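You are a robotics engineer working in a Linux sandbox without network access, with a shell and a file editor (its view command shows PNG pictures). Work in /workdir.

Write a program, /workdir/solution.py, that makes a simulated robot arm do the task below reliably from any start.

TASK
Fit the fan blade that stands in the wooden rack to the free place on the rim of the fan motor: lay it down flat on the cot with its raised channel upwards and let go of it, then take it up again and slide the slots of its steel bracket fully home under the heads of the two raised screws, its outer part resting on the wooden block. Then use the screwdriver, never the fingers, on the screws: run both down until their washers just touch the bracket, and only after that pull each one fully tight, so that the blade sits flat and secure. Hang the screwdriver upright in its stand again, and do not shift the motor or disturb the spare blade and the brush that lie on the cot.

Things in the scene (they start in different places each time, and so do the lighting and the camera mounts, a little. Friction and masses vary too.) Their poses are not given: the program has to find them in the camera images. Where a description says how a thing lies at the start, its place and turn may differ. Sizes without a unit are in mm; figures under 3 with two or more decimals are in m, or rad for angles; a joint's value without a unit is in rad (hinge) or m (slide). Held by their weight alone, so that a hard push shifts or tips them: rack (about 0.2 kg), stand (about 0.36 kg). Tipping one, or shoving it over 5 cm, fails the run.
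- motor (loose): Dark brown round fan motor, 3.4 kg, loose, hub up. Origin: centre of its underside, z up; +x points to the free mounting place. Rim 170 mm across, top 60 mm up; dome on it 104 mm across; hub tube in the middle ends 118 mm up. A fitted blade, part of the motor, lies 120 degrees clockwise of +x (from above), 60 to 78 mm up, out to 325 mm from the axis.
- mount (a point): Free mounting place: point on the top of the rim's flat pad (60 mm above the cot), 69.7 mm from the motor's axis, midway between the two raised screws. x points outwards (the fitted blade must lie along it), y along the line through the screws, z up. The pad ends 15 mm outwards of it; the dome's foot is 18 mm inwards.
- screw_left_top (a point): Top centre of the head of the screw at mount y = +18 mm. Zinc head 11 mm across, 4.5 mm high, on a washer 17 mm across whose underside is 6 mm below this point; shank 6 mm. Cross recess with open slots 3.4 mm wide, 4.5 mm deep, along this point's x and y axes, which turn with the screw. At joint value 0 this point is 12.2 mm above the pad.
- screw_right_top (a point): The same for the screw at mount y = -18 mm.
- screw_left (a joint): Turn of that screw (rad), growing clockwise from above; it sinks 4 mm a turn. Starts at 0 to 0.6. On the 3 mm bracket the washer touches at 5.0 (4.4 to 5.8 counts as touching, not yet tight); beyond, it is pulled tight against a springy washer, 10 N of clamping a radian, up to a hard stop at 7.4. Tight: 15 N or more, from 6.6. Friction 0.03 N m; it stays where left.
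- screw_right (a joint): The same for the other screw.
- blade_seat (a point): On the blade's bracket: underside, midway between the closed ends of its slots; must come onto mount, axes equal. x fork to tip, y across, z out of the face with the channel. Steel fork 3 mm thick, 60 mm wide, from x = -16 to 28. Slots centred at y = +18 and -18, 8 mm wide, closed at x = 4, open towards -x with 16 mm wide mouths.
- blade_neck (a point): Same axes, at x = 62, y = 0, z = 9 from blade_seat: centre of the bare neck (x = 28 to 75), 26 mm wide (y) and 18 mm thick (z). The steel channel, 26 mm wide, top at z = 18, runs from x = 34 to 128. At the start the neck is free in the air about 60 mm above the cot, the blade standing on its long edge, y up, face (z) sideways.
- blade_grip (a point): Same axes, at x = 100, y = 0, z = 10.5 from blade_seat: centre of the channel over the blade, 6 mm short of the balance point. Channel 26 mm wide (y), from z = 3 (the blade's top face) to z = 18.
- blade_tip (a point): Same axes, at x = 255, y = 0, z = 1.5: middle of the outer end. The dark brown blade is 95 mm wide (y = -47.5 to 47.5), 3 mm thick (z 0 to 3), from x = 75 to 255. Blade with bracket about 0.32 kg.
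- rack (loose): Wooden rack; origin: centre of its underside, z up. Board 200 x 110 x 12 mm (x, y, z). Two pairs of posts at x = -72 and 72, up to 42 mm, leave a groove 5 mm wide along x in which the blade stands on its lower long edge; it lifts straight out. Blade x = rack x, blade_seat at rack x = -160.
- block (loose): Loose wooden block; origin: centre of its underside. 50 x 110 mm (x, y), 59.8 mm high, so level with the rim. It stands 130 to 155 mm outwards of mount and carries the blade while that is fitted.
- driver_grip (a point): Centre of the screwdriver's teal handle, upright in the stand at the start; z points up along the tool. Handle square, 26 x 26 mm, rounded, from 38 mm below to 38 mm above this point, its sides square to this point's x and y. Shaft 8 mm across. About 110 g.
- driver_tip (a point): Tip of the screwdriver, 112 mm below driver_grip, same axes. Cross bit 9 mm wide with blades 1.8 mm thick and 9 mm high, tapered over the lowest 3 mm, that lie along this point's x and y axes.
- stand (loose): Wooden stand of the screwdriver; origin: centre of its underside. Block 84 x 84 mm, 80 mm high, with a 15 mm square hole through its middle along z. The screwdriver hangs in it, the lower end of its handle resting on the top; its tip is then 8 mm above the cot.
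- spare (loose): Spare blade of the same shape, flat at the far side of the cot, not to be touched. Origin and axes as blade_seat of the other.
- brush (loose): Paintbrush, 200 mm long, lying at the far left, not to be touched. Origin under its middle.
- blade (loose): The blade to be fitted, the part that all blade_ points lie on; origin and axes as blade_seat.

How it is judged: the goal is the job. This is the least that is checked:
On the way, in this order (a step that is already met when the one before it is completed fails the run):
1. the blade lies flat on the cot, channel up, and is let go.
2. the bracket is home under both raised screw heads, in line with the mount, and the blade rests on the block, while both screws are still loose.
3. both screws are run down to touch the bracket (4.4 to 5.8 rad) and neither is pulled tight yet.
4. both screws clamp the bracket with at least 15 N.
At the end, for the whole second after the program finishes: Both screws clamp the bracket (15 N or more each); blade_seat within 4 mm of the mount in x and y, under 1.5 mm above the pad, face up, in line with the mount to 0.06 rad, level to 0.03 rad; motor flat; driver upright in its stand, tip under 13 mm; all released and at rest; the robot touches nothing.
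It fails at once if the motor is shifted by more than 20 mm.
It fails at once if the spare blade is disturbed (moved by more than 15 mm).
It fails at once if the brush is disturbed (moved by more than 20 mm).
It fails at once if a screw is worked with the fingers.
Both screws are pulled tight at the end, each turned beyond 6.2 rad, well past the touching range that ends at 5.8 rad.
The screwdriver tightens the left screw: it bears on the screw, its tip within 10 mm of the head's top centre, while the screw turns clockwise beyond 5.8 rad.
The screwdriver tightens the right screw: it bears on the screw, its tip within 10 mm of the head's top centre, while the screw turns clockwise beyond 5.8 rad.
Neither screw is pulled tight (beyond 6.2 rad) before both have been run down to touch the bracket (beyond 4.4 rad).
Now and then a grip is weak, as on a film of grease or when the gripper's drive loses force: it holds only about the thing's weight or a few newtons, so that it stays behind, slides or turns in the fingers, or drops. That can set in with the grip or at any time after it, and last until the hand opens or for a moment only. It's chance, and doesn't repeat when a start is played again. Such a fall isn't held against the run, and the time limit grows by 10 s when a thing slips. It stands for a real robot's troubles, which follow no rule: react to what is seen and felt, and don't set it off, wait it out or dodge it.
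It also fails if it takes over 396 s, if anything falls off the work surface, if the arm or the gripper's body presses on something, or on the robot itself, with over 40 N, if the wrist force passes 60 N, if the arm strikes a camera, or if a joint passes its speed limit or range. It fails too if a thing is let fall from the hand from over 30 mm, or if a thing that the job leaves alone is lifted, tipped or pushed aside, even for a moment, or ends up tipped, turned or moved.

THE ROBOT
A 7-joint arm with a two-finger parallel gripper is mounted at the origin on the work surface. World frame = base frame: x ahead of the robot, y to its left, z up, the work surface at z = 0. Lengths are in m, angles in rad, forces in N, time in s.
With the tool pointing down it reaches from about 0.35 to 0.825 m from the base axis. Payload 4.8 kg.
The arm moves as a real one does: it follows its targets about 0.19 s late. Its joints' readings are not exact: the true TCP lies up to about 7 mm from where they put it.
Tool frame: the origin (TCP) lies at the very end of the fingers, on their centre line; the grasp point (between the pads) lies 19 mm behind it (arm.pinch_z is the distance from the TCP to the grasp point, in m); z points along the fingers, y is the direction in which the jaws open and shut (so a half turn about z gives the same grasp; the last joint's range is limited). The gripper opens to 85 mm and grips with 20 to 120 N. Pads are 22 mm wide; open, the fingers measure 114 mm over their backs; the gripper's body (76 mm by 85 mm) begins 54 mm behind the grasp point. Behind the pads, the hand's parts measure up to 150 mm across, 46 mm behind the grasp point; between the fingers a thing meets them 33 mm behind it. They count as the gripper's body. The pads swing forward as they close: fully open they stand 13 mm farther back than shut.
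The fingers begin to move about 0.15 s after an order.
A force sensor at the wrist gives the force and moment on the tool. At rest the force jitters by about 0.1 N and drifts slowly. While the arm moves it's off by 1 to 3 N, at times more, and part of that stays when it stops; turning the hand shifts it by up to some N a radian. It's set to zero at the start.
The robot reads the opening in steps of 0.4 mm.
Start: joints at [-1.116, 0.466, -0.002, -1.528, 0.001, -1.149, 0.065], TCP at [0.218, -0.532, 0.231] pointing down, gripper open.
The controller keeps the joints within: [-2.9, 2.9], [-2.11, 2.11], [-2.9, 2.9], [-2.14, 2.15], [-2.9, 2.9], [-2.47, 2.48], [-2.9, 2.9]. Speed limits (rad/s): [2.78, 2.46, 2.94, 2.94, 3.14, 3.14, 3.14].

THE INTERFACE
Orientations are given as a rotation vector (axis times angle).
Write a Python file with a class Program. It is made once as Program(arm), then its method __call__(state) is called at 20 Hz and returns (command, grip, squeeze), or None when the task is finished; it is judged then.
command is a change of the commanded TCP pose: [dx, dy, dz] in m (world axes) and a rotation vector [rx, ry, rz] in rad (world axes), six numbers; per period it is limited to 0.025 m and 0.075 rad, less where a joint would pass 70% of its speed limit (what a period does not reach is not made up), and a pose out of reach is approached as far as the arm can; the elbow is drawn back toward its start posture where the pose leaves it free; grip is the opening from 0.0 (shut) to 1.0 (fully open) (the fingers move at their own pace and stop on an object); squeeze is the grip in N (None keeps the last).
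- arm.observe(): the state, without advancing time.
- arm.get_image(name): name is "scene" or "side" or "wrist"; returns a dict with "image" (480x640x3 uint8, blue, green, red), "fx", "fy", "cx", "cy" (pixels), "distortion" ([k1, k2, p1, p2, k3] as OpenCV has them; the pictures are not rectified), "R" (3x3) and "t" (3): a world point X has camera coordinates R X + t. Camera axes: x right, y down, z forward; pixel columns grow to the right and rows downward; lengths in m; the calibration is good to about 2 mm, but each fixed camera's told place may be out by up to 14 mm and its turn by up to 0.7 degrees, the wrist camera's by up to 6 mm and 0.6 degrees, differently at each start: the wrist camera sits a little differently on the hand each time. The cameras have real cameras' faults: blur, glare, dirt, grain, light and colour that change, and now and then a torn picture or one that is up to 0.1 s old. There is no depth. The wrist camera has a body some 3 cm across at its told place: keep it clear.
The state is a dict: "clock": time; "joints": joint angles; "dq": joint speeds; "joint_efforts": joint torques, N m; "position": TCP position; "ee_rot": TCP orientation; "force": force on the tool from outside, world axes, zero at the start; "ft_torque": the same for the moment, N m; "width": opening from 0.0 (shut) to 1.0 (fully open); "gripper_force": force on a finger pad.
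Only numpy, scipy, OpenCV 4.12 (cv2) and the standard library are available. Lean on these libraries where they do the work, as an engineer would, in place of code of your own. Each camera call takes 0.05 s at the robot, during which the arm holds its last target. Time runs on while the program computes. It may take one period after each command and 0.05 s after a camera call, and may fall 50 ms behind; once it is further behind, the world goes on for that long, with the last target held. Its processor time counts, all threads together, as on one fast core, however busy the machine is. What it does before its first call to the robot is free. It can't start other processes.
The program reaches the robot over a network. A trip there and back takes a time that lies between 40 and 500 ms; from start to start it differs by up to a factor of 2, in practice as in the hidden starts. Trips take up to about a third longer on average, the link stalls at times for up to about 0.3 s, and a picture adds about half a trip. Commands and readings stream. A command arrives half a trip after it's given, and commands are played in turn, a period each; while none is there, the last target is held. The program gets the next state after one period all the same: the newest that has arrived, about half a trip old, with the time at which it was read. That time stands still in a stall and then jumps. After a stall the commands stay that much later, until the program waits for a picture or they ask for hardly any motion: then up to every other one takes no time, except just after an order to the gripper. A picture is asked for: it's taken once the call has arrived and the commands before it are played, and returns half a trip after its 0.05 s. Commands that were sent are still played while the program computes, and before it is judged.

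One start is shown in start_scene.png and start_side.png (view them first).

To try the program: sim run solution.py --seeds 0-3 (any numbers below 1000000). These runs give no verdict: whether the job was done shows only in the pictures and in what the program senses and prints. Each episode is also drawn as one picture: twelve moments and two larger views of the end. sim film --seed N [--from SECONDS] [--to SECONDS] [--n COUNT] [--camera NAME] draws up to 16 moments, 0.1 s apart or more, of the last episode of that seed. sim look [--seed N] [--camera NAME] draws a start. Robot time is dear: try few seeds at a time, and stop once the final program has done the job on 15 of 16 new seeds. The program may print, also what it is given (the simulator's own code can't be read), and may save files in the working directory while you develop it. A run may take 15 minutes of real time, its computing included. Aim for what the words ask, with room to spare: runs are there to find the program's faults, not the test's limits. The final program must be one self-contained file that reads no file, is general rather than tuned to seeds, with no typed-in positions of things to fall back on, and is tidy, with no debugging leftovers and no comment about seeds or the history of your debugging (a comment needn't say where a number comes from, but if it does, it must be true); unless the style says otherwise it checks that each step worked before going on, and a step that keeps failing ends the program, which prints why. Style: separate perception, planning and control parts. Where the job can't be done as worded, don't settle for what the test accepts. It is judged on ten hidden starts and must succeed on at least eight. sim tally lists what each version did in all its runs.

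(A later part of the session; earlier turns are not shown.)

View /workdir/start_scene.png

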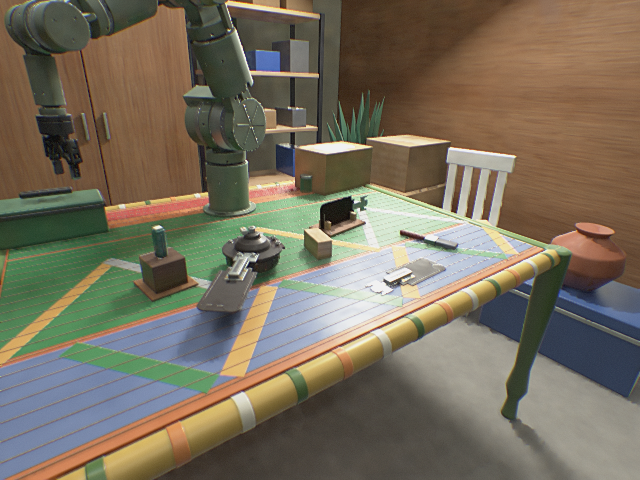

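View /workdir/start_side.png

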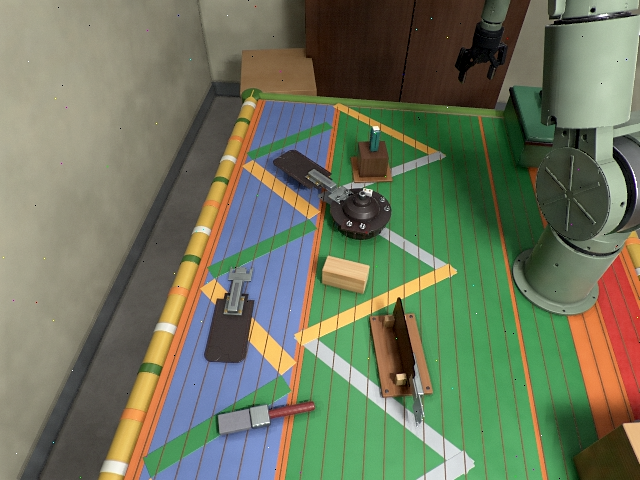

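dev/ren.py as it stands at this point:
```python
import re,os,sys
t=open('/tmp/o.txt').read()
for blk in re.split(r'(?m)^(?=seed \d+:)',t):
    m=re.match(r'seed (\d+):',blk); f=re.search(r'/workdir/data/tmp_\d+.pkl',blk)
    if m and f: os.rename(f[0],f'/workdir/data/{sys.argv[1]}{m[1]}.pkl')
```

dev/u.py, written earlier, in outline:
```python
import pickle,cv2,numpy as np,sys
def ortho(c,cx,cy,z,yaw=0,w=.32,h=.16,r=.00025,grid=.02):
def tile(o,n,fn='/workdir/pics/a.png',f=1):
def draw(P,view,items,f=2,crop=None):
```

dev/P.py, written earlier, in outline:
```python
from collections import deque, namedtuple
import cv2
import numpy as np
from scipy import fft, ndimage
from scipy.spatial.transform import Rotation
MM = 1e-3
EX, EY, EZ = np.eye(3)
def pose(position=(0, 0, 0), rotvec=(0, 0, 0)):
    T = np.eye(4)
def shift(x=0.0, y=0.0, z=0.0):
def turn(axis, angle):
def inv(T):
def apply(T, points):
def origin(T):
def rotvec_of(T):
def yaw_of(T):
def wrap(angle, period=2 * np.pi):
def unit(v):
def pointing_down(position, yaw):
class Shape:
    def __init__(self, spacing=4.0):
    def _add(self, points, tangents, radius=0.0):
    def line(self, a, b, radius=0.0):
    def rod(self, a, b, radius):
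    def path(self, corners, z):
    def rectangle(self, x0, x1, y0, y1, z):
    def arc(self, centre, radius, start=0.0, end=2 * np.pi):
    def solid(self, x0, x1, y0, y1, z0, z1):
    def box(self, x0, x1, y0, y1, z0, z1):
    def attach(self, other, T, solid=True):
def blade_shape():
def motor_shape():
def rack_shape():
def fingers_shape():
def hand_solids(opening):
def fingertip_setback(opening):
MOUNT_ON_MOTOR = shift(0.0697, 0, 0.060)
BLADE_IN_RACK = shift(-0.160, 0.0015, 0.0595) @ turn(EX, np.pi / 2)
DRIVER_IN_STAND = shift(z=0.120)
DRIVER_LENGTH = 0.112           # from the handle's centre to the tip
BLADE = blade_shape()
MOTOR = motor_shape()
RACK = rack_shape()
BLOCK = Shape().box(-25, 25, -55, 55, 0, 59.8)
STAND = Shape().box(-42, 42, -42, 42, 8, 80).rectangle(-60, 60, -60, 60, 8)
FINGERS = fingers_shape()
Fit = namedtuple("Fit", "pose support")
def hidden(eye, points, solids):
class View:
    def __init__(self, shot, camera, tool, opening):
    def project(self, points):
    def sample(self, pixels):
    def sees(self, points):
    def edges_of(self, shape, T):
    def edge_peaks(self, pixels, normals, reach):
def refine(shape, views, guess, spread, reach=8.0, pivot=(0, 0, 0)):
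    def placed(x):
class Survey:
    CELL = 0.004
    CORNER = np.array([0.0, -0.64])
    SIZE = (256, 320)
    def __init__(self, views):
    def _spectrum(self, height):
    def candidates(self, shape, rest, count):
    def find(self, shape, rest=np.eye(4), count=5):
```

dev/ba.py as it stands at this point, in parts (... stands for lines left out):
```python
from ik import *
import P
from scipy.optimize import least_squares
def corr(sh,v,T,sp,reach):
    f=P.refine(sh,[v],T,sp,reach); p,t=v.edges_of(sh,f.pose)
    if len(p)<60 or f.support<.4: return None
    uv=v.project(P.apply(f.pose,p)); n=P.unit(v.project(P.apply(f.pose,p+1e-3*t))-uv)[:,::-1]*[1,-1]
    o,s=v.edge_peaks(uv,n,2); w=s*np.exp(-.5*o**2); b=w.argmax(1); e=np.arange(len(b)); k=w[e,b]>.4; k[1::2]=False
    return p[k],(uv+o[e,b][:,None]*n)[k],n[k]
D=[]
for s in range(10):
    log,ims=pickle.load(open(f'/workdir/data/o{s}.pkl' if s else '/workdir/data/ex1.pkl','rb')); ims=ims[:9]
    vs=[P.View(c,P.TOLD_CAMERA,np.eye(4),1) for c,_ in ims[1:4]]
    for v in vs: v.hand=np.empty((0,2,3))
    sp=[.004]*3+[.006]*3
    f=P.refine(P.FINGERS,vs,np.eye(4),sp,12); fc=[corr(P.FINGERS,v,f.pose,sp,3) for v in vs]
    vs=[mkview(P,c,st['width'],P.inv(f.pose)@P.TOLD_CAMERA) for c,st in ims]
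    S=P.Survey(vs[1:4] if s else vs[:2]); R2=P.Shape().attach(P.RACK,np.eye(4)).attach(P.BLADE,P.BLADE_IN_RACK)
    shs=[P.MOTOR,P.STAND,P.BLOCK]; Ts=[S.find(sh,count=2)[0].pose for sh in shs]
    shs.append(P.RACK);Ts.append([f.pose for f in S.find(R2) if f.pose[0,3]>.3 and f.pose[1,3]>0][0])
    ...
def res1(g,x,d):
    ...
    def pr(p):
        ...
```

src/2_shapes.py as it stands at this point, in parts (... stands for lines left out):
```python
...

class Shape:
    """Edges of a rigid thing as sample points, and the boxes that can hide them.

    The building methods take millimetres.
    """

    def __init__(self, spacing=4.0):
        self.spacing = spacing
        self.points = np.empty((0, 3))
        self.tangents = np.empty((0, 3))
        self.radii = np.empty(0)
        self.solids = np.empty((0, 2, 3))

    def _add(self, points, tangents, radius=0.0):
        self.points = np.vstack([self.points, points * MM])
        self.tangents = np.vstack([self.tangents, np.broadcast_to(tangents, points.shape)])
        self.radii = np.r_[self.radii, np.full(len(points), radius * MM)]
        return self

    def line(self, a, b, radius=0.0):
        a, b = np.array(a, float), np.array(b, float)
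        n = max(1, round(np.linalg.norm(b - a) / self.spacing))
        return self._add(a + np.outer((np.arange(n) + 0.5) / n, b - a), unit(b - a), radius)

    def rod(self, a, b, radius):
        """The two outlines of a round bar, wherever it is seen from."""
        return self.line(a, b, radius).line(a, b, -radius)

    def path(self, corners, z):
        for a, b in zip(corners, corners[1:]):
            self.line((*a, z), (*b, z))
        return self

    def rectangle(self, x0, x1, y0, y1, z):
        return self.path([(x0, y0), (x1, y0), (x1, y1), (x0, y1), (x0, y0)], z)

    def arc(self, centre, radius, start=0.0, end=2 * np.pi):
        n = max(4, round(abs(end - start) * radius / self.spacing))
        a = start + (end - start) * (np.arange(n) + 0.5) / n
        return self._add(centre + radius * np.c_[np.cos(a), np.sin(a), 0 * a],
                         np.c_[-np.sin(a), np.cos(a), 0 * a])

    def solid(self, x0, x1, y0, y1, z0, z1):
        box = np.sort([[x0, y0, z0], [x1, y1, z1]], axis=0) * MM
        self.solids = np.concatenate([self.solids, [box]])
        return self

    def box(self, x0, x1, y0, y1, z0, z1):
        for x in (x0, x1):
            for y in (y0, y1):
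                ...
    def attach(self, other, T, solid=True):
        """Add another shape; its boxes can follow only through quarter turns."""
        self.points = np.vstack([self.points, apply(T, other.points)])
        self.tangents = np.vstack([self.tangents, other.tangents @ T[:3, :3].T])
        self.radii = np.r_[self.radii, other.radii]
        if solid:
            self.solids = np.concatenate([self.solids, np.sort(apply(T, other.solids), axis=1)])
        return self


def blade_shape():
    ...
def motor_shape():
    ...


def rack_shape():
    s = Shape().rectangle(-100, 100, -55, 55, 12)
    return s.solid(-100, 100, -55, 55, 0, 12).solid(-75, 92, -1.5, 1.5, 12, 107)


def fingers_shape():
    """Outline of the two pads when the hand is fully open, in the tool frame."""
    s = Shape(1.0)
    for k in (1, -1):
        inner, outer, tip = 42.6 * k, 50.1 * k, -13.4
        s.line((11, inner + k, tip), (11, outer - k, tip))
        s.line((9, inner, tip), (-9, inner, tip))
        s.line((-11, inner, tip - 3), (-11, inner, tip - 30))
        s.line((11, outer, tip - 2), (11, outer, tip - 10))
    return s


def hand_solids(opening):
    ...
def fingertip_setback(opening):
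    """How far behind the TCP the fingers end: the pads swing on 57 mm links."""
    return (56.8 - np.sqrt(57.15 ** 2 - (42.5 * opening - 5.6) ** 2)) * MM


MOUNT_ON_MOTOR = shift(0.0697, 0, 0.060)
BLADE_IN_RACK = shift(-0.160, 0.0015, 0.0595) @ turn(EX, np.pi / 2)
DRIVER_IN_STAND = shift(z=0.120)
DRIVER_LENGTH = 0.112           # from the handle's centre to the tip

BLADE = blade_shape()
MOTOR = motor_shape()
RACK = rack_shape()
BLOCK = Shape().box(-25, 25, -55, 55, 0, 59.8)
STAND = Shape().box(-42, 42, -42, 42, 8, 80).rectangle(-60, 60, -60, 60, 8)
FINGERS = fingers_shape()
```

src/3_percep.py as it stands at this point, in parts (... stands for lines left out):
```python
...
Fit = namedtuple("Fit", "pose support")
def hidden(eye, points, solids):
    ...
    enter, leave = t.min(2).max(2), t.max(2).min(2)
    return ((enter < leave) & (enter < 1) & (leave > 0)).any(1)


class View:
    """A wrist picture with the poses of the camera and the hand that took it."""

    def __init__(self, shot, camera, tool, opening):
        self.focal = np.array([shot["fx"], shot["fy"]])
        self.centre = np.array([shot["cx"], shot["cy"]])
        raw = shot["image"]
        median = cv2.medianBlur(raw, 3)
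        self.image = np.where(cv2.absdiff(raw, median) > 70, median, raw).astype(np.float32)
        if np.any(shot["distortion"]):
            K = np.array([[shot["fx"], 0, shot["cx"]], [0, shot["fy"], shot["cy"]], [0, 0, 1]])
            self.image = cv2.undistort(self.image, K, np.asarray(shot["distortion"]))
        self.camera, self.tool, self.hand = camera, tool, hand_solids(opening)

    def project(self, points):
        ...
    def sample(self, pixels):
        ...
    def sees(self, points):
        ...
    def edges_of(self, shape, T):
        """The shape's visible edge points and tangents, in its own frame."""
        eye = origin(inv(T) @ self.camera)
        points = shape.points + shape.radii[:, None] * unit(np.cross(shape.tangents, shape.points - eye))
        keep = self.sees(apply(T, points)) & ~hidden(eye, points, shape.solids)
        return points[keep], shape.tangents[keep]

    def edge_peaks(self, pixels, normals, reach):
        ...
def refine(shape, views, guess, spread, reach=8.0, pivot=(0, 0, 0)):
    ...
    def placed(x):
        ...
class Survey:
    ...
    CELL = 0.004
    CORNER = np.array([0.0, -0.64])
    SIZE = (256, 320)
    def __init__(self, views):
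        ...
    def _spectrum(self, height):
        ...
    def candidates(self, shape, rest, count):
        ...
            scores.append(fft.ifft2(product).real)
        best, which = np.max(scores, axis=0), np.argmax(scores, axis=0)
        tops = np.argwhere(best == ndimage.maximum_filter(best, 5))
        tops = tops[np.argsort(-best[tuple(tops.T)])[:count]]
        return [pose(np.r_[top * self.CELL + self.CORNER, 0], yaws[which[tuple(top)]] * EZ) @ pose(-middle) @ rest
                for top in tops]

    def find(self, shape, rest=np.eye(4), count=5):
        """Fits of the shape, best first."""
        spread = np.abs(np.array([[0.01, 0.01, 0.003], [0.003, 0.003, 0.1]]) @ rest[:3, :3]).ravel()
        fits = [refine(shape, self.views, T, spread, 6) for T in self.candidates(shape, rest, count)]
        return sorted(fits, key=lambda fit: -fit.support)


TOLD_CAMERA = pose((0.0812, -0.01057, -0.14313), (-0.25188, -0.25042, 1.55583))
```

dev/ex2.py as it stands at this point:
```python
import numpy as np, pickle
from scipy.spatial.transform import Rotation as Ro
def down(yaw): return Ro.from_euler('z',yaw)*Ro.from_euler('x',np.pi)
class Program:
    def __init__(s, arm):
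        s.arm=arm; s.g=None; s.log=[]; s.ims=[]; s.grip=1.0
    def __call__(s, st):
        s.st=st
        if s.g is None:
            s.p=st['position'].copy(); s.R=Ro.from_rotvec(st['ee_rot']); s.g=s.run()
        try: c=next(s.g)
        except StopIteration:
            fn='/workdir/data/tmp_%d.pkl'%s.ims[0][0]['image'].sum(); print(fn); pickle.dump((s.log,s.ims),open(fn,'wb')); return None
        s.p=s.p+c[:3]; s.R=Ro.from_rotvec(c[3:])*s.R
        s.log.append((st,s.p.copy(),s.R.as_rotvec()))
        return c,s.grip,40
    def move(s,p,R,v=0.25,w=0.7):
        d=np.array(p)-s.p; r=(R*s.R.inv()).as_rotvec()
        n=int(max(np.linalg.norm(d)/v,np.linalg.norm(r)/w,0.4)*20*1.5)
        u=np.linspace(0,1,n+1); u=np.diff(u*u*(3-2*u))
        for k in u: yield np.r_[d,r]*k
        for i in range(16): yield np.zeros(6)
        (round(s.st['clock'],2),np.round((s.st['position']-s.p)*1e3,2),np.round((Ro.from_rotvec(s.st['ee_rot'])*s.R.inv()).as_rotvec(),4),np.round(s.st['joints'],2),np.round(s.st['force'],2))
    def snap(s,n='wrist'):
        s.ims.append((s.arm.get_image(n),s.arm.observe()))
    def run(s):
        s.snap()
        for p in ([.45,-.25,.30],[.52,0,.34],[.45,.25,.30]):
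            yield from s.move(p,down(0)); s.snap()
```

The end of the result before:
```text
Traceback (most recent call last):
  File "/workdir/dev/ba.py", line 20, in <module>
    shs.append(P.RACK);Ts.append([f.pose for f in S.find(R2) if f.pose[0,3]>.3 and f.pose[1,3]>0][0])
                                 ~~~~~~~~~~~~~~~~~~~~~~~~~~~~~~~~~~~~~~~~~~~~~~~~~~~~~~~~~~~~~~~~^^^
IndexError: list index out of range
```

```bash
cd /workdir/dev; sed -i 's/S.find(R2) if f.pose\[0,3\]>.3 and f.pose\[1,3\]>0/S.find(P.RACK,count=8) if .5>f.pose[0,3]>.3 and .35>f.pose[1,3]>0/' ba.py; python3 ba.py
```

```text
fx% fy% cx/2 cy/2 k1% gap tipz x [-0.2751 -0.3032  0.0161 -1.0953  0.0484  1.0525 -0.028  -1.7775] [0.0633 0.069  0.0557 0.0896 0.0213 0.0932 0.3941 0.2244]
0 [-3.3 -2.6 -1. ] [6.9 9.  5.2] [-0.4  5.2 -5.6  2.3 -0.2 -0.9 -4.1] [-2.1 -2.8 -1.7 -0.5  4.6 -1.3] 0.669148987460086
1 [ 3.4 -1.8 -1.8] [7.4 2.4 1.6] [-0.1  1.9  0.5 -1.3 -0.9  2.4 -0.6] [ 0.4 -0.1 -1.4 -0.6  0.7  1.2] 0.5201400160046972
2 [-0.5 -4.4 -3.7] [ 1.2 -6.  -3.5] [ 0.   4.  -1.1  0.3 -6.1  1.8  0.9] [ 0.9 -2.6 -1.6 -5.9  1.4 -0.6] 0.4843362034173395
3 [-0.9 -0.   0.5] [6.3 2.6 2.1] [ 0.1  4.   0.2  0.3 -4.6  0.9  0.8] [ 0.7 -1.4 -1.7 -4.1  2.3  0.5] 0.47380522241519707
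4 [ 0.2  2.8 -6.4] [ 5.8 -2.4  6.9] [ 0.2  4.1 -2.8  0.2 -5.2  1.8  1.4] [ 0.7 -3.1 -1.7 -5.4  1.6 -2.8] 0.502974508460812
5 [-1.8  4.4 -3. ] [ 2.9 -1.3 -1.9] [-0.1  2.9  0.4  0.1 -3.   1.5 -3.6] [ 0.8 -0.8 -1.3 -2.5  1.   4.6] 0.5013597863957746
6 [-2.3 -1.2  2.6] [7.5 1.  4.9] [-0.1  0.1  1.6 -1.8 -2.1  1.7 -3.7] [ 0.1 -0.  -0.7 -1.7  0.   5.6] 0.4801444921574339
7 [ 2.4 -0.1 -0.8] [ 6.1 -5.4  6.1] [ 0.1  4.1 -2.7  0.2 -4.9  2.1  1.3] [ 0.8 -3.  -1.6 -5.   1.2 -2.8] 0.5244154831875433
8 [ 2.8 -1.8 -0.6] [ 5.3 -7.6 -1.5] [ 0.   2.7  0.2  1.5 -5.9 -0.2 -2.1] [ 0.9 -1.9 -0.4 -5.4  0.8  3.5] 0.49530745685521377
9 [-2.7 -1.3  0.4] [-3.8 -2.2 -1.4] [-0.   2.7 -2.2  0.9 -3.   1.4  1.5] [ 0.8 -2.1 -0.8 -3.1  0.1 -3. ] 0.4954868013996253
```

```bash
cd /workdir; python3 - <<'E'
import re
s=open('src/2_shapes.py').read()
a=s.index('    def __init__(self, spacing'); b=s.index('    def solid(')
s=s[:a]+'''    def __init__(self, spacing=4.0):
        self.spacing = spacing
        self.points = np.empty((0, 3))
        self.tangents = np.empty((0, 3))
        self.radii = np.empty(0)            # round bars: axis to outline, signed
        self.depths = np.empty((0, 3))      # plates: mid-plane to face; tangent x depth points outwards
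        self.solids = np.empty((0, 2, 3))

    def _add(self, points, tangents, radius=0.0, depth=(0, 0, 0)):
        self.points = np.vstack([self.points, points * MM])
        self.tangents = np.vstack([self.tangents, np.broadcast_to(tangents, points.shape)])
        self.radii = np.r_[self.radii, np.broadcast_to(radius, len(points)) * MM]
        self.depths = np.vstack([self.depths, np.broadcast_to(depth, points.shape) * MM])
        return self

    def line(self, a, b, radius=0.0, plate=0.0):
        """An edge; `plate` is the thickness of a plate to its left (negative: right)."""
        a, b = np.array(a, float), np.array(b, float)
        n = max(1, round(np.linalg.norm(b - a) / self.spacing))
        return self._add(a + np.outer((np.arange(n) + 0.5) / n, b - a), unit(b - a), radius, plate / 2 * EZ)

    def rod(self, a, b, radius):
        return self.line(a, b, radius).line(a, b, -radius)

    def path(self, corners, z, plate=0.0):
        for a, b in zip(corners, corners[1:]):
            self.line((*a, z), (*b, z), plate=plate)
        return self

    def rectangle(self, x0, x1, y0, y1, z, plate=0.0):
        return self.path([(x0, y0), (x1, y0), (x1, y1), (x0, y1), (x0, y0)], z, plate)

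    def arc(self, centre, radius, start=0.0, end=2 * np.pi, plate=0.0):
        n = max(4, round((end - start) * radius / self.spacing))
        a = start + (end - start) * (np.arange(n) + 0.5) / n
        return self._add(centre + radius * np.c_[np.cos(a), np.sin(a), 0 * a],
                         np.c_[-np.sin(a), np.cos(a), 0 * a], depth=plate / 2 * EZ)

'''+s[b:]
a=s.index('        self.points = np.vstack([self.points, apply(T'); b=s.index('def fingers_shape')
s=s[:a]+'''        self._add(apply(T, other.points) / MM, other.tangents @ T[:3, :3].T, other.radii / MM,
                  other.depths @ T[:3, :3].T / MM)
        if solid:
            self.solids = np.concatenate([self.solids, np.sort(apply(T, other.solids), axis=1)])
        return self

    def seen_from(self, eye):
        """The sample points, those of bars and plates moved out to their outline."""
        rays = eye - self.points
        sides = np.sign((rays * self.depths).sum(1) * (rays * np.cross(self.tangents, self.depths)).sum(1))
        return self.points + self.radii[:, None] * unit(np.cross(self.tangents, rays)) - sides[:, None] * self.depths


def blade_shape():
    s = Shape(5.0).path([(255, -27.5), (255, 27.5)], 1.5, 3)
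    s.arc((235, 27.5, 1.5), 20, 0, np.pi / 2, 3).arc((235, -27.5, 1.5), 20, -np.pi / 2, 0, 3)
    for k in (1, -1):
        s.path([(68, 14 * k), (68, 30 * k), (85, 30 * k), (85, 47.5 * k), (235, 47.5 * k)], 1.5, -3 * k)
    s.spacing = 2.5
    for k in (1, -1):
        s.path([(-16, 30 * k), (28, 30 * k), (28, 14 * k)], 1.5, -3 * k)
        s.path([(-7, 22 * k), (4, 22 * k), (4, 14 * k), (-7, 14 * k)], 1.5, 3 * k)
        s.path([(76, 15 * k), (76, 22 * k), (131, 22 * k), (131, 15 * k)], 4)
    s.path([(-16, 10), (-16, -10)], 1.5, 3)
    s.rectangle(34, 128, -13, 13, 18)
    return s.solid(34, 128, -13, 13, 0, 18).solid(85, 240, -47.5, 47.5, 0, 3)


def motor_shape():
    s = Shape().arc((0, 0, 60), 85, 0.5, 3.75).arc((0, 0, 60), 85, -1.65, -0.5)
    s.path([(77, -37), (85, -37), (85, 37), (77, 37)], 60)
    s.spacing = 1.5
    for y in (-18, 18):
        s.arc((69.7, y, 66.8), 8.5, plate=1.5)
    s.attach(BLADE, turn(EZ, -2 * np.pi / 3) @ MOUNT_ON_MOTOR, solid=False)
    return s.solid(-32, 32, -32, 32, 60, 90).solid(-35, 12, -12, 25, 90, 118)


'''+s[b:]
s=s.replace("RACK = rack_shape()","RACK = Shape().rectangle(-100, 100, -55, 55, 6, 12).solid(-100, 100, -55, 55, 0, 12)\nLOADED_RACK = Shape().attach(RACK, np.eye(4)).attach(BLADE, BLADE_IN_RACK)")
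s=s.replace("42.6 * k, 50.1 * k","43.1 * k, 50.3 * k")
open('src/2_shapes.py','w').write(s)

s=open('src/3_percep.py').read()
s=s.replace("points = shape.points + shape.radii[:, None] * unit(np.cross(shape.tangents, shape.points - eye))","points = shape.seen_from(eye)")
s=s.replace("def __init__(self, shot, camera, tool, opening):","def __init__(self, shot, camera, tool, hand):").replace("camera, tool, hand_solids(opening)","camera, tool, hand")
s=s[:s.index('    def find(self')]+'''    def rank(self, shape, guesses):
        """Fits from the guesses, best first; a thing mostly out of sight counts less."""
        fits = []
        for guess in guesses:
            spread = np.abs(np.array([[0.01, 0.01, 0.003], [0.003, 0.003, 0.1]]) @ np.abs(guess[:3, :3]))
            fit = refine(shape, self.views, guess, spread.ravel(), 6, shape.points.mean(0))
            seen = np.any([view.sees(apply(fit.pose, shape.points)) for view in self.views], axis=0)
            fits.append(Fit(fit.pose, fit.support * min(1.0, seen.mean() / 0.85)))
        return sorted(fits, key=lambda fit: -fit.support)

    def find(self, shape, rest=np.eye(4), count=3):
        return self.rank(shape, self.candidates(shape, rest, count))

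    def find_loaded_rack(self):
        boards = self.candidates(RACK, np.eye(4), 8)
        return self.rank(LOADED_RACK, [T @ turn(EZ, a) for T in boards for a in (0, np.pi)])


class WristCamera:
    """Takes pictures, and finds its true place on the hand from the fingers it sees."""

    def __init__(self, arm):
        self.arm = arm
        state = arm.observe()
        self.told_mount = inv(pose(state["position"], state["ee_rot"])) @ self._told(arm.get_image("wrist"))
        self.mount = self.told_mount

    @staticmethod
    def _told(shot):
        return inv(pose(shot["t"], rotvec_of(np.asarray(shot["R"]))))

    def shoot(self):
        return self.arm.get_image("wrist")

    def view(self, shot, opening):
        tool = self._told(shot) @ inv(self.told_mount)
        return View(shot, tool @ self.mount, tool, hand_solids(opening))

    def calibrate(self, shots):
        """Correct the mount from pictures of the fully open hand; returns the support."""
        views = [View(shot, self.told_mount, np.eye(4), []) for shot in shots]
        fit = max((refine(FINGERS, views, shift(x), [0.004] * 3 + [0.003, 0.003, 0.006], 10)
                   for x in (-0.004, 0, 0.004)), key=lambda fit: fit.support)
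        self.mount = inv(fit.pose) @ self.told_mount
        return fit.support


'''
open('src/3_percep.py','w').write(s)
E
cat > src/4_plan.py <<'E'
# ------------------------------------------------------------------ planning

JOINT_AXES = np.array([EZ, EY, EZ, -EY, EZ, -EY, EZ])
JOINT_OFFSETS = np.array([[0, 0, 0], [0, 0, 0.347], [0, 0.1096, 0], [0, 0, 0.4634],
                          [0, -0.0832, 0], [0, 0, 0.4011], [0, -0.0638, 0]])
JOINT_LIMITS = np.array([2.9, 2.11, 2.9, 2.14, 2.9, 2.47, 2.9])
TOOL_ON_WRIST = pose((0, 0, 0.3656), np.pi * EZ)

# Tool poses in the blade's frame, both at its balance point with the camera towards the fork.
EDGE_GRASP = shift(0.106, 0.0275, 0.0015) @ turn(EX, np.pi / 2) @ turn(EZ, np.pi)
CHANNEL_GRASP = pointing_down((0.104, 0, 0.005), np.pi)
BLADE_HALF_WIDTH = 0.0475
RELEASE_LEAN = np.radians(27)   # lowest lean of the held blade at which the knuckles clear the cot


def kinematics(joints):
    """Tool pose and its Jacobian."""
    T, frames = np.eye(4), []
    for offset, axis, angle in zip(JOINT_OFFSETS, JOINT_AXES, joints):
        T = T @ pose(offset, axis * angle)
        frames.append((T[:3, :3] @ axis, origin(T)))
    axes, places = np.swapaxes(frames, 0, 1)
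    T = T @ TOOL_ON_WRIST
    return T, np.hstack([np.cross(axes, origin(T) - places), axes]).T


def joints_for(goal):
    """Elbow-up joint angles that reach a tool pose, or None if near a limit."""
    bearing = np.arctan2(goal[1, 3], goal[0, 3])
    joints = np.array([bearing, 0.6, 0, -1.5, 0, -1.05, wrap(bearing - yaw_of(goal))])
    free = [0, 1, 3, 4, 5, 6]
    for _ in range(25):
        T, J = kinematics(joints)
        error = np.r_[origin(goal) - origin(T), rotvec_of(goal @ inv(T))]
        if np.linalg.norm(error) < 1e-4:
            return joints if (np.abs(joints) < JOINT_LIMITS - 0.08).all() and joints[5] < -0.3 else None
        step = np.linalg.lstsq(J[:, free], error, rcond=1e-3)[0]
        joints[free] += step * min(1.0, 0.4 / np.abs(step).max())
    return None


def footprint(T, x0, x1, y0, y1):
    return apply(T, [(x0, y0, 0), (x1, y0, 0), (x1, y1, 0), (x0, y1, 0)])[:, :2]


def gap_between(a, b):
    """Separation of two rectangles along their best dividing side; negative if they overlap."""
    axes = unit(np.vstack([a[1:3] - a[:2], b[1:3] - b[:2]])).T
    return np.maximum((a @ axes).min(0) - (b @ axes).max(0), (b @ axes).min(0) - (a @ axes).max(0)).max()


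def leaning(flat, lean):
    """The blade raised from the pose `flat` by an angle, about its right-hand long edge."""
    return flat @ shift(y=-BLADE_HALF_WIDTH) @ turn(EX, lean) @ shift(y=BLADE_HALF_WIDTH)


def plan_laying_place(scene):
    """A flat blade pose between the rack and the robot, with room for the leaning hand."""
    taken = [footprint(scene.rack, -0.1, 0.1, -0.055, 0.055), footprint(scene.block, -0.03, 0.03, -0.06, 0.06),
             footprint(scene.motor, -0.09, 0.09, -0.09, 0.09), footprint(scene.stand, -0.06, 0.06, -0.06, 0.06),
             footprint(np.eye(4), -1, 0.07, -1, 1)]     # the cluttered strip in which the robot stands
    options = [(x, y, a) for x in np.arange(-0.24, 0.05, 0.02) for y in np.arange(-0.24, -0.13, 0.02)
               for a in np.arange(-0.6, 0.61, 0.15)]
    for x, y, a in sorted(options, key=lambda o: np.linalg.norm(np.multiply(o, (1, 1, 0.3)))):
        centre = apply(scene.rack, (x, y, 0)) * [1, 1, 0]
        flat = pose(centre, (yaw_of(scene.rack) + a) * EZ) @ shift(-0.16)
        needed = [footprint(flat, -0.02, 0.26, -0.05, 0.05), footprint(flat, 0.07, 0.14, 0, 0.11)]
        if min(gap_between(a, b) for a in needed for b in taken) < 0.02:
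            continue
        tools = [leaning(flat, RELEASE_LEAN) @ EDGE_GRASP, flat @ shift(0.02, -0.02) @ CHANNEL_GRASP]
        if all(joints_for(tool) is not None for tool in tools):
            return flat
    return None


def tool_path(start, goal, speed, spin):
    """Smooth poses, one per period; the hand turns the way its last joint allows."""
    def heading(T):
        bearing = np.arctan2(T[1, 3], T[0, 3])
        return bearing + wrap(yaw_of(T) - bearing)

    travel, swing = origin(goal) - origin(start), heading(goal) - heading(start)
    tilt = rotvec_of(turn(EZ, -swing) @ goal @ inv(start))
    distance, angle = np.linalg.norm(travel), np.hypot(swing, 1.6 * np.linalg.norm(tilt))
    cruise = max(distance / speed, angle / spin)
    ramp = min(0.9, 0.3 + 10 * distance + 2 * angle)
    for u in progress(cruise, ramp):
        T = turn(EZ, u * swing) @ pose(rotvec=u * tilt) @ start
        T[:3, 3] = origin(start) + u * travel
        yield T


def progress(cruise, ramp):
    """From 0 to 1 in `cruise` + `ramp` seconds, with rounded start and stop."""
    rate = np.convolve(np.ones(int(cruise / PERIOD) + 1), np.hanning(int(ramp / PERIOD) + 2)[1:-1])
    return np.cumsum(rate) / rate.sum()


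E
sed -i 's/^MM = 1e-3/PERIOD = 0.05\nMM = 1e-3/' src/1_geom.py
cat > src/5_ctrl.py <<'E'
# ------------------------------------------------------------------- control

class Setback(Exception):
    """A step did not work; it may be tried again."""


class GiveUp(Exception):
    """A step keeps failing."""


class Robot:
    """Motion primitives; each is a generator of one command per period."""

    FORCE_LIMIT = 28.0

    def __init__(self, state):
        self.states = deque([state], maxlen=12)
        self.target = self.tool
        self.grip, self.squeeze = 1.0, 40.0
        self.least_width = None     # while a thing is held: closing further means it is gone
        self.lag = 0.8              # from giving a command to seeing its effect

    @property
    def tool(self):
        return pose(self.states[-1]["position"], self.states[-1]["ee_rot"])

    @property
    def opening(self):
        return min(1.0, self.states[-1]["width"])

    def mean(self, name, count=6):
        return np.mean([state[name] for state in list(self.states)[-count:]], axis=0)

    def step(self, goal):
        command = np.r_[origin(goal) - origin(self.target), rotvec_of(goal @ inv(self.target))]
        self.target = goal
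        yield command, self.grip, self.squeeze
        if self.least_width is not None and self.opening * FULL_OPENING < self.least_width:
            self.least_width = None
            raise Setback("it slipped out of the fingers")

    def wait(self, seconds):
        for _ in range(round(seconds / PERIOD)):
            yield from self.step(self.target)

    def settle(self):
        """Wait until the commands have taken effect and the arm has stopped swaying."""
        yield from self.wait(self.lag + 0.1)
        for _ in range(20):
            recent = list(self.states)[-6:]
            fresh = recent[-1]["clock"] - recent[0]["clock"] > 0.15
            if fresh and np.ptp([state["position"] for state in recent], axis=0).max() < 0.4 * MM:
                return
            yield from self.wait(PERIOD)

    def move(self, goal, speed=0.25, spin=1.1, settle=True):
        for T in tool_path(self.target, goal, speed, spin):
            yield from self.step(T)
            force = self.mean("force", 2)
            if np.linalg.norm(force) > self.FORCE_LIMIT and force @ (origin(goal) - origin(self.tool)) < 0:
                yield from self.fall_back(pose(0.004 * unit(force)) @ self.tool)
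                raise Setback("the hand ran into something")
        if settle:
            yield from self.settle()

    def fall_back(self, goal):
        """Withdraw at once the commands that ran ahead of a contact."""
        steps = 1 + int(max(np.linalg.norm(origin(goal) - origin(self.target)) / 0.015,
                            np.linalg.norm(rotvec_of(goal @ inv(self.target))) / 0.05))
        for left in range(steps, 0, -1):
            rest = inv(self.target) @ goal
            yield from self.step(self.target @ pose(origin(rest) / left, rotvec_of(rest) / left))

    def measure_lag(self, goal):
        """Move to `goal`, summing up how far the readings trail the commands."""
        travel, trail = origin(goal) - origin(self.target), 0.0
        for command in self.move(goal):
            yield command
            trail += (origin(self.target) - origin(self.tool)) @ travel / (travel @ travel)
        self.lag = float(np.clip(trail * PERIOD + 0.1, 0.3, 1.1))

    def rise_to(self, height, speed=0.2):
        if height > self.target[2, 3]:
            yield from self.move(shift(z=height - self.target[2, 3]) @ self.target, speed, settle=False)

    def touch(self, direction, distance, force=3.0, speed=0.006):
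        """Creep on from rest until something resists; returns the pose there, or None."""
        rest, start = self.mean("force"), self.target
        for k in range(1, round((distance / speed + self.lag) / PERIOD)):
            yield from self.step(pose(direction * min(distance, k * PERIOD * speed)) @ start)
            if (rest - self.mean("force", 2)) @ direction > force:
                contact = pose(direction * ((origin(self.tool) - origin(start)) @ direction)) @ start
                yield from self.fall_back(contact)
                return contact
        return None

    def open(self, width, wait=True):
        self.grip, self.least_width = width / FULL_OPENING, None
        if wait:
            yield from self._await_fingers()

    def grasp(self, width, squeeze, slack=0.003):
        """Close on a thing and check that it is as thick as expected."""
        self.grip, self.squeeze = 0.0, 20.0
        yield from self._await_fingers()
        self.squeeze = squeeze
        yield from self.wait(0.3)
        found = self.opening * FULL_OPENING
        if abs(found - width) > slack:
            raise Setback(f"the fingers closed to {found / MM:.0f} mm, not {width / MM:.0f} mm")
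        self.least_width = 0.3 * width

    def _await_fingers(self):
        yield from self.wait(self.lag + 0.2)
        for _ in range(40):
            recent = list(self.states)[-5:]
            if recent[-1]["clock"] - recent[0]["clock"] > 0.12 and np.ptp([s["width"] for s in recent]) < 0.006:
                return
            yield from self.wait(PERIOD)


E
sed -i 's/^DRIVER_IN_STAND/FULL_OPENING = 0.085\nDRIVER_IN_STAND/' src/2_shapes.py
cat > src/6_job.py <<'E'
class Job:
    """The steps of the job, and what is known of the things' poses."""

    def __init__(self, robot, camera):
        self.robot, self.camera = robot, camera
        self.motor = self.rack = self.block = self.stand = self.blade = None

    def look(self):
        return self.camera.view(self.camera.shoot(), self.robot.opening)

    def look_from(self, tool):
        yield from self.robot.move(tool)
        return self.look()

    def run(self):
        yield from self.survey()
        yield from self.lay_blade()
        yield from self.fit_blade()

    def survey(self):
        shots = []
        for k, place in enumerate([(0.45, -0.25, 0.30), (0.55, 0.0, 0.34), (0.42, 0.25, 0.30)]):
            move = self.robot.move if k else self.robot.measure_lag
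            yield from move(pointing_down(place, 0))
            shots.append(self.camera.shoot())
        if self.camera.calibrate(shots) < 0.4:
            raise Setback("the fingers are not seen")
        survey = Survey([self.camera.view(shot, 1.0) for shot in shots])
        fits = [survey.find(shape)[0] for shape in (MOTOR, BLOCK, STAND)] + survey.find_loaded_rack()[:1]
        self.motor, self.block, self.stand, self.rack = (fit.pose for fit in fits)
        self.blade = self.rack @ BLADE_IN_RACK

    def lay_blade(self):
        robot = self.robot
        flat = plan_laying_place(self)
        grasp = self.blade @ EDGE_GRASP
        grasp = pointing_down(origin(grasp), yaw_of(grasp))
        views = []
        for offset in (shift(-0.03, -0.07, -0.10), shift(-0.02, 0, -0.05)):
            views.append((yield from self.look_from(grasp @ offset)))
        self.rack = refine(LOADED_RACK, views, self.rack, [0.005, 0.005, 0.003, 0.003, 0.003, 0.02]).pose
        fit = refine(BLADE, views, self.rack @ BLADE_IN_RACK, [0.004, 0.0005, 0.001, 0.04, 0.01, 0.002], 8,
                     (0.16, -0.035, 0))
        grasp = fit.pose @ EDGE_GRASP
        yield from robot.open(0.03, wait=False)
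        yield from robot.move(grasp @ shift(z=-0.035), settle=False)
        yield from robot.move(grasp, 0.06)
        yield from robot.grasp(0.003, 80, 0.002)
        yield from robot.move(shift(z=0.05) @ grasp, 0.06, settle=False)
        down = leaning(flat, RELEASE_LEAN) @ EDGE_GRASP
        yield from robot.move(shift(z=0.09) @ down, settle=False)
        yield from robot.move(shift(z=0.012) @ down, 0.1)
        contact = yield from robot.touch(-EZ, 0.02, 2.5)
        flat = shift(z=contact[2, 3] - down[2, 3]) @ flat
        # the lower pad stays where it is while the upper one lifts off
        robot.least_width = None
        gap = 0.026
        for u in progress(0.8, 0.3):
            robot.grip = (0.003 + u * gap) / FULL_OPENING
            yield from robot.step(contact @ shift(y=-u * gap / 2))
        yield from robot.wait(0.2)
        self.look()
        for u in progress(2.0, 0.6):
            lean, slope, overlap = np.array([RELEASE_LEAN, RELEASE_LEAN, 0.02]) * (1 - u) + np.array([0.115, 0.62, 0.006]) * u
            edge = leaning(flat, lean) @ shift(y=BLADE_HALF_WIDTH) @ turn(EX, slope - lean)
            yield from robot.step(edge @ shift(y=-EDGE_GRASP[1, 3] - overlap, z=gap / 2) @ EDGE_GRASP)
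        self.look()
        yield from robot.move(pose(0.025 * flat[:3, 1]) @ robot.target, 0.02, settle=False)
        yield from robot.rise_to(0.10)
        self.blade = flat

    def fit_blade(self):
        robot = self.robot
        yield from robot.open(FULL_OPENING, wait=False)
        view = yield from self.look_from(self.blade @ shift(0.03, 0, 0.10) @ CHANNEL_GRASP)
        fit = refine(BLADE, [view], self.blade, [0.01, 0.01, 0.002, 0.003, 0.003, 0.1], 20, (0.1, 0, 0))
        yield from robot.open(0.044, wait=False)
        view = yield from self.look_from(fit.pose @ shift(z=0.025) @ CHANNEL_GRASP)
        fit = refine(BLADE, [view], fit.pose, [0.003, 0.003, 0.002, 0.003, 0.003, 0.02], 6, (0.1, 0, 0))
        blade = pose(origin(fit.pose), yaw_of(fit.pose) * EZ)
        yield from robot.move(blade @ shift(z=0.003) @ CHANNEL_GRASP, 0.05)
        contact = yield from robot.touch(-EZ, 0.014)
        yield from robot.move(shift(z=0.0035) @ contact, settle=False)
        yield from robot.grasp(0.026, 100)
        self.look()
        yield from robot.rise_to(0.11)
        mount = self.motor @ MOUNT_ON_MOTOR
        mount = pose(origin(mount), yaw_of(mount) * EZ)
        view = yield from self.look_from(mount @ shift(0.035, 0, 0.06) @ CHANNEL_GRASP)
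        self.motor = refine(MOTOR, [view], self.motor, [0.004, 0.004, 0.002, 0.001, 0.001, 0.005], 8, (0.07, 0, 0.06)).pose
        mount = self.motor @ MOUNT_ON_MOTOR
        mount = pose(origin(mount), yaw_of(mount) * EZ)
        view = yield from self.look_from(mount @ shift(0.028, 0, 0.010) @ CHANNEL_GRASP)
        self.motor = refine(MOTOR, [view], self.motor, [0.002, 0.002, 0.002, 0.001, 0.001, 0.005], 5, (0.07, 0, 0.06)).pose
        fit = refine(BLADE, [view], view.tool @ inv(CHANNEL_GRASP), [0.003, 0.001, 0.001, 0.003, 0.003, 0.01], 6, (0.1, 0, 0))
        hold = inv(fit.pose) @ view.tool
        hold = pointing_down(origin(hold), yaw_of(hold))
        mount = self.motor @ MOUNT_ON_MOTOR
        mount = pose(origin(mount), yaw_of(mount) * EZ)
        yield from robot.move(mount @ shift(0.026, 0, 0.006) @ hold)
        contact = yield from robot.touch(-EZ, 0.014)
        yield from robot.move(shift(z=0.0007) @ contact)
        self.look()
        contact = yield from robot.touch(-mount[:3, 0], 0.031, 5.0)
        yield from robot.settle()
        self.look()
        yield from robot.touch(-EZ, 0.003)
        yield from robot.open(0.044)
        yield from robot.rise_to(0.13)
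        yield from robot.open(FULL_OPENING, wait=False)
        for x in (0.07, 0.02):
            view = yield from self.look_from(mount @ pointing_down((x, 0, 0.07), np.pi))
            self.motor = refine(MOTOR, [view], self.motor, [0.003, 0.003, 0.002, 0.003, 0.003, 0.02], 6).pose
            refine(BLADE, [view], self.motor @ MOUNT_ON_MOTOR, [0.005, 0.003, 0.0005, 0.003, 0.003, 0.03], 8)


class Program:
    def __init__(self, arm):
        self.robot = Robot(arm.observe())
        self.steps = Job(self.robot, WristCamera(arm)).run()

    def __call__(self, state):
        self.robot.states.append(state)
        try:
            return next(self.steps, None)
        except GiveUp as reason:
            print(f"Stopped at {state['clock']:.0f} s: {reason}")
            return None
E
cat > dev/harness.py <<'E'

# ---- development harness
import pickle as _pk, traceback as _tb, sys as _sys
np.set_printoptions(precision=2,suppress=True,linewidth=200)
_L=dict(log=[],views=[],fits=[],ev=[]); _clk=[0]
def _name(sh): return next((k for k,v in globals().items() if v is sh),'?')
_refine=refine
def refine(shape,views,guess,*a,**k):
    f=_refine(shape,views,guess,*a,**k); who=_sys._getframe(1).f_code.co_name
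    if who not in('rank','<genexpr>','<listcomp>'):
        d=inv(guess)@f.pose
        _L['fits'].append((_name(shape),[getattr(v,'ix',-1) for v in views],f.pose,f.support))
        _L['ev'].append('%.1f %s fit %s v%s sup %.2f d %s %s at %s'%(_clk[0],who,_name(shape),[getattr(v,'ix',-1) for v in views],f.support,origin(d)*1e3,rotvec_of(d)*1e3,origin(f.pose)*1e3))
    return f
_rank=Survey.rank
def _r(s,sh,g):
    f=_rank(s,sh,g); _L['ev'].append('%.1f rank %s %s at %s yaw %.3f'%(_clk[0],_name(sh),np.array([x.support for x in f[:4]]),origin(f[0].pose)*1e3,yaw_of(f[0].pose)))
    _L['fits'].append((_name(sh),[v.ix for v in s.views],f[0].pose,f[0].support)); return f
Survey.rank=_r
_view=WristCamera.view
def _v(s,shot,op):
    v=_view(s,shot,op); v.ix=len(_L['views']); _L['views'].append((shot,v.camera,v.tool,op,_clk[0],len(_L['log']))); return v
WristCamera.view=_v
_touch=Robot.touch
def _t(s,*a,**k):
    st=s.target; c=yield from _touch(s,*a,**k)
    _L['ev'].append('%.1f touch %s'%(_clk[0],None if c is None else (origin(c)*1e3,round(np.linalg.norm(origin(c)-origin(st))*1e3,1)))); return c
Robot.touch=_t
def dbg(*a): _L['ev'].append('%.1f '%_clk[0]+' '.join(str(x) for x in a))
_P=Program
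class Program(_P):
    def __call__(s,st):
        _clk[0]=st['clock']
        try: r=super().__call__(st)
        except Exception: print(_tb.format_exc()); r=None
        g=s.steps;w=[]
        while g is not None and hasattr(g,'gi_code'): w.append(g.gi_code.co_name); g=g.gi_yieldfrom
        _L['log'].append((st,s.robot.target,s.robot.grip,'/'.join(w[1:])))
        if r is None:
            fn='/workdir/data/tmp_%d.pkl'%_L['views'][0][0]['image'].sum(); print(fn,'lag',round(s.robot.lag,2)); _pk.dump(_L,open(fn,'wb'))
        return r
E
cat > dev/go.sh <<'E'
cd /workdir; cat src/[1-9]*.py > solution.py; cp solution.py dev/P.py; cat solution.py dev/harness.py $2 > dev/run.py
sim run dev/run.py --seeds $1 > /tmp/o.txt; python3 dev/ren.py r; cat /tmp/o.txt | grep -v '^  printed' | sed 's/(forces smoothed.*limit)//'; cat /tmp/o.txt >> dev/all_runs.txt
E
cat > dev/show.py <<'E'
from u import *
import P
def load(s):
    L=pickle.load(open(f'/workdir/data/r{s}.pkl','rb')); return L
def view(L,i):
    sh,c,t,op=L['views'][i][:4]; return P.View(sh,c,t,P.hand_solids(op))
def trace(L,a,b,k=2):
    for st,T,g,w in [l for l in L['log'] if a<=l[0]['clock']<=b][::k]:
        print('%.2f'%st['clock'],np.round(T[:3,3]*1e3,1),np.round((st['position']-T[:3,3])*1e3,1),'yaw %.3f %.3f'%(P.yaw_of(T),P.yaw_of(P.pose(rotvec=st['ee_rot']))),'F',np.round(st['force'],1),np.round(st['ft_torque'],2),'w %.1f %.0f'%(st['width']*85,st['gripper_force']),w[-30:])
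if __name__=='__main__':
    L=load(sys.argv[1])
    if len(sys.argv)>2 and sys.argv[2]=='t': trace(L,float(sys.argv[3]),float(sys.argv[4]),int(sys.argv[5]))
    else:
        if len(sys.argv)<4: print('\n'.join(L['ev']))
        ix=eval(sys.argv[2]) if len(sys.argv)>2 else range(len(L['views']))
        o=[]
        for i in ix:
            if i>=len(L['views']): break
            im=draw(P,view(L,i),[(getattr(P,n),T) for n,vs,T,_ in L['fits'] if i in vs and hasattr(P,n)][-4:],2 if len(ix)<=4 else 1); cv2.putText(im,'%d t=%.0f'%(i,L['views'][i][4]),(5,470),0,.7,(0,255,255),2);o.append(im)
        if o: tile(o,2 if len(o)<=4 else 3 if len(o)<13 else 4,f=1 if 4<len(o)<13 else .75)
E
time bash dev/go.sh 3-3; cd dev; python3 show.py 3 'range(2,18)'
```

View /workdir/pics/a.png

```text
seed 3: stopped at 54.71 s: the force at the wrist passed 60 N (54.71 s, 2.48 s of it while the program computed)
  peaks : {'wrist_N': 60.32, 'joint_speed': 0.33}
seed 3 drawn, picture: /workdir/pics/film_27_3.png
1 run

real	1m24.874s
user	0m0.074s
sys	0m0.031s
Traceback (most recent call last):
  File "/workdir/dev/show.py", line 11, in <module>
    L=load(sys.argv[1])
  File "/workdir/dev/show.py", line 4, in load
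    L=pickle.load(open(f'/workdir/data/r{s}.pkl','rb')); return L
                  ~~~~^^^^^^^^^^^^^^^^^^^^^^^^^^^^^^^^
FileNotFoundError: [Errno 2] No such file or directory: '/workdir/data/r3.pkl'
```

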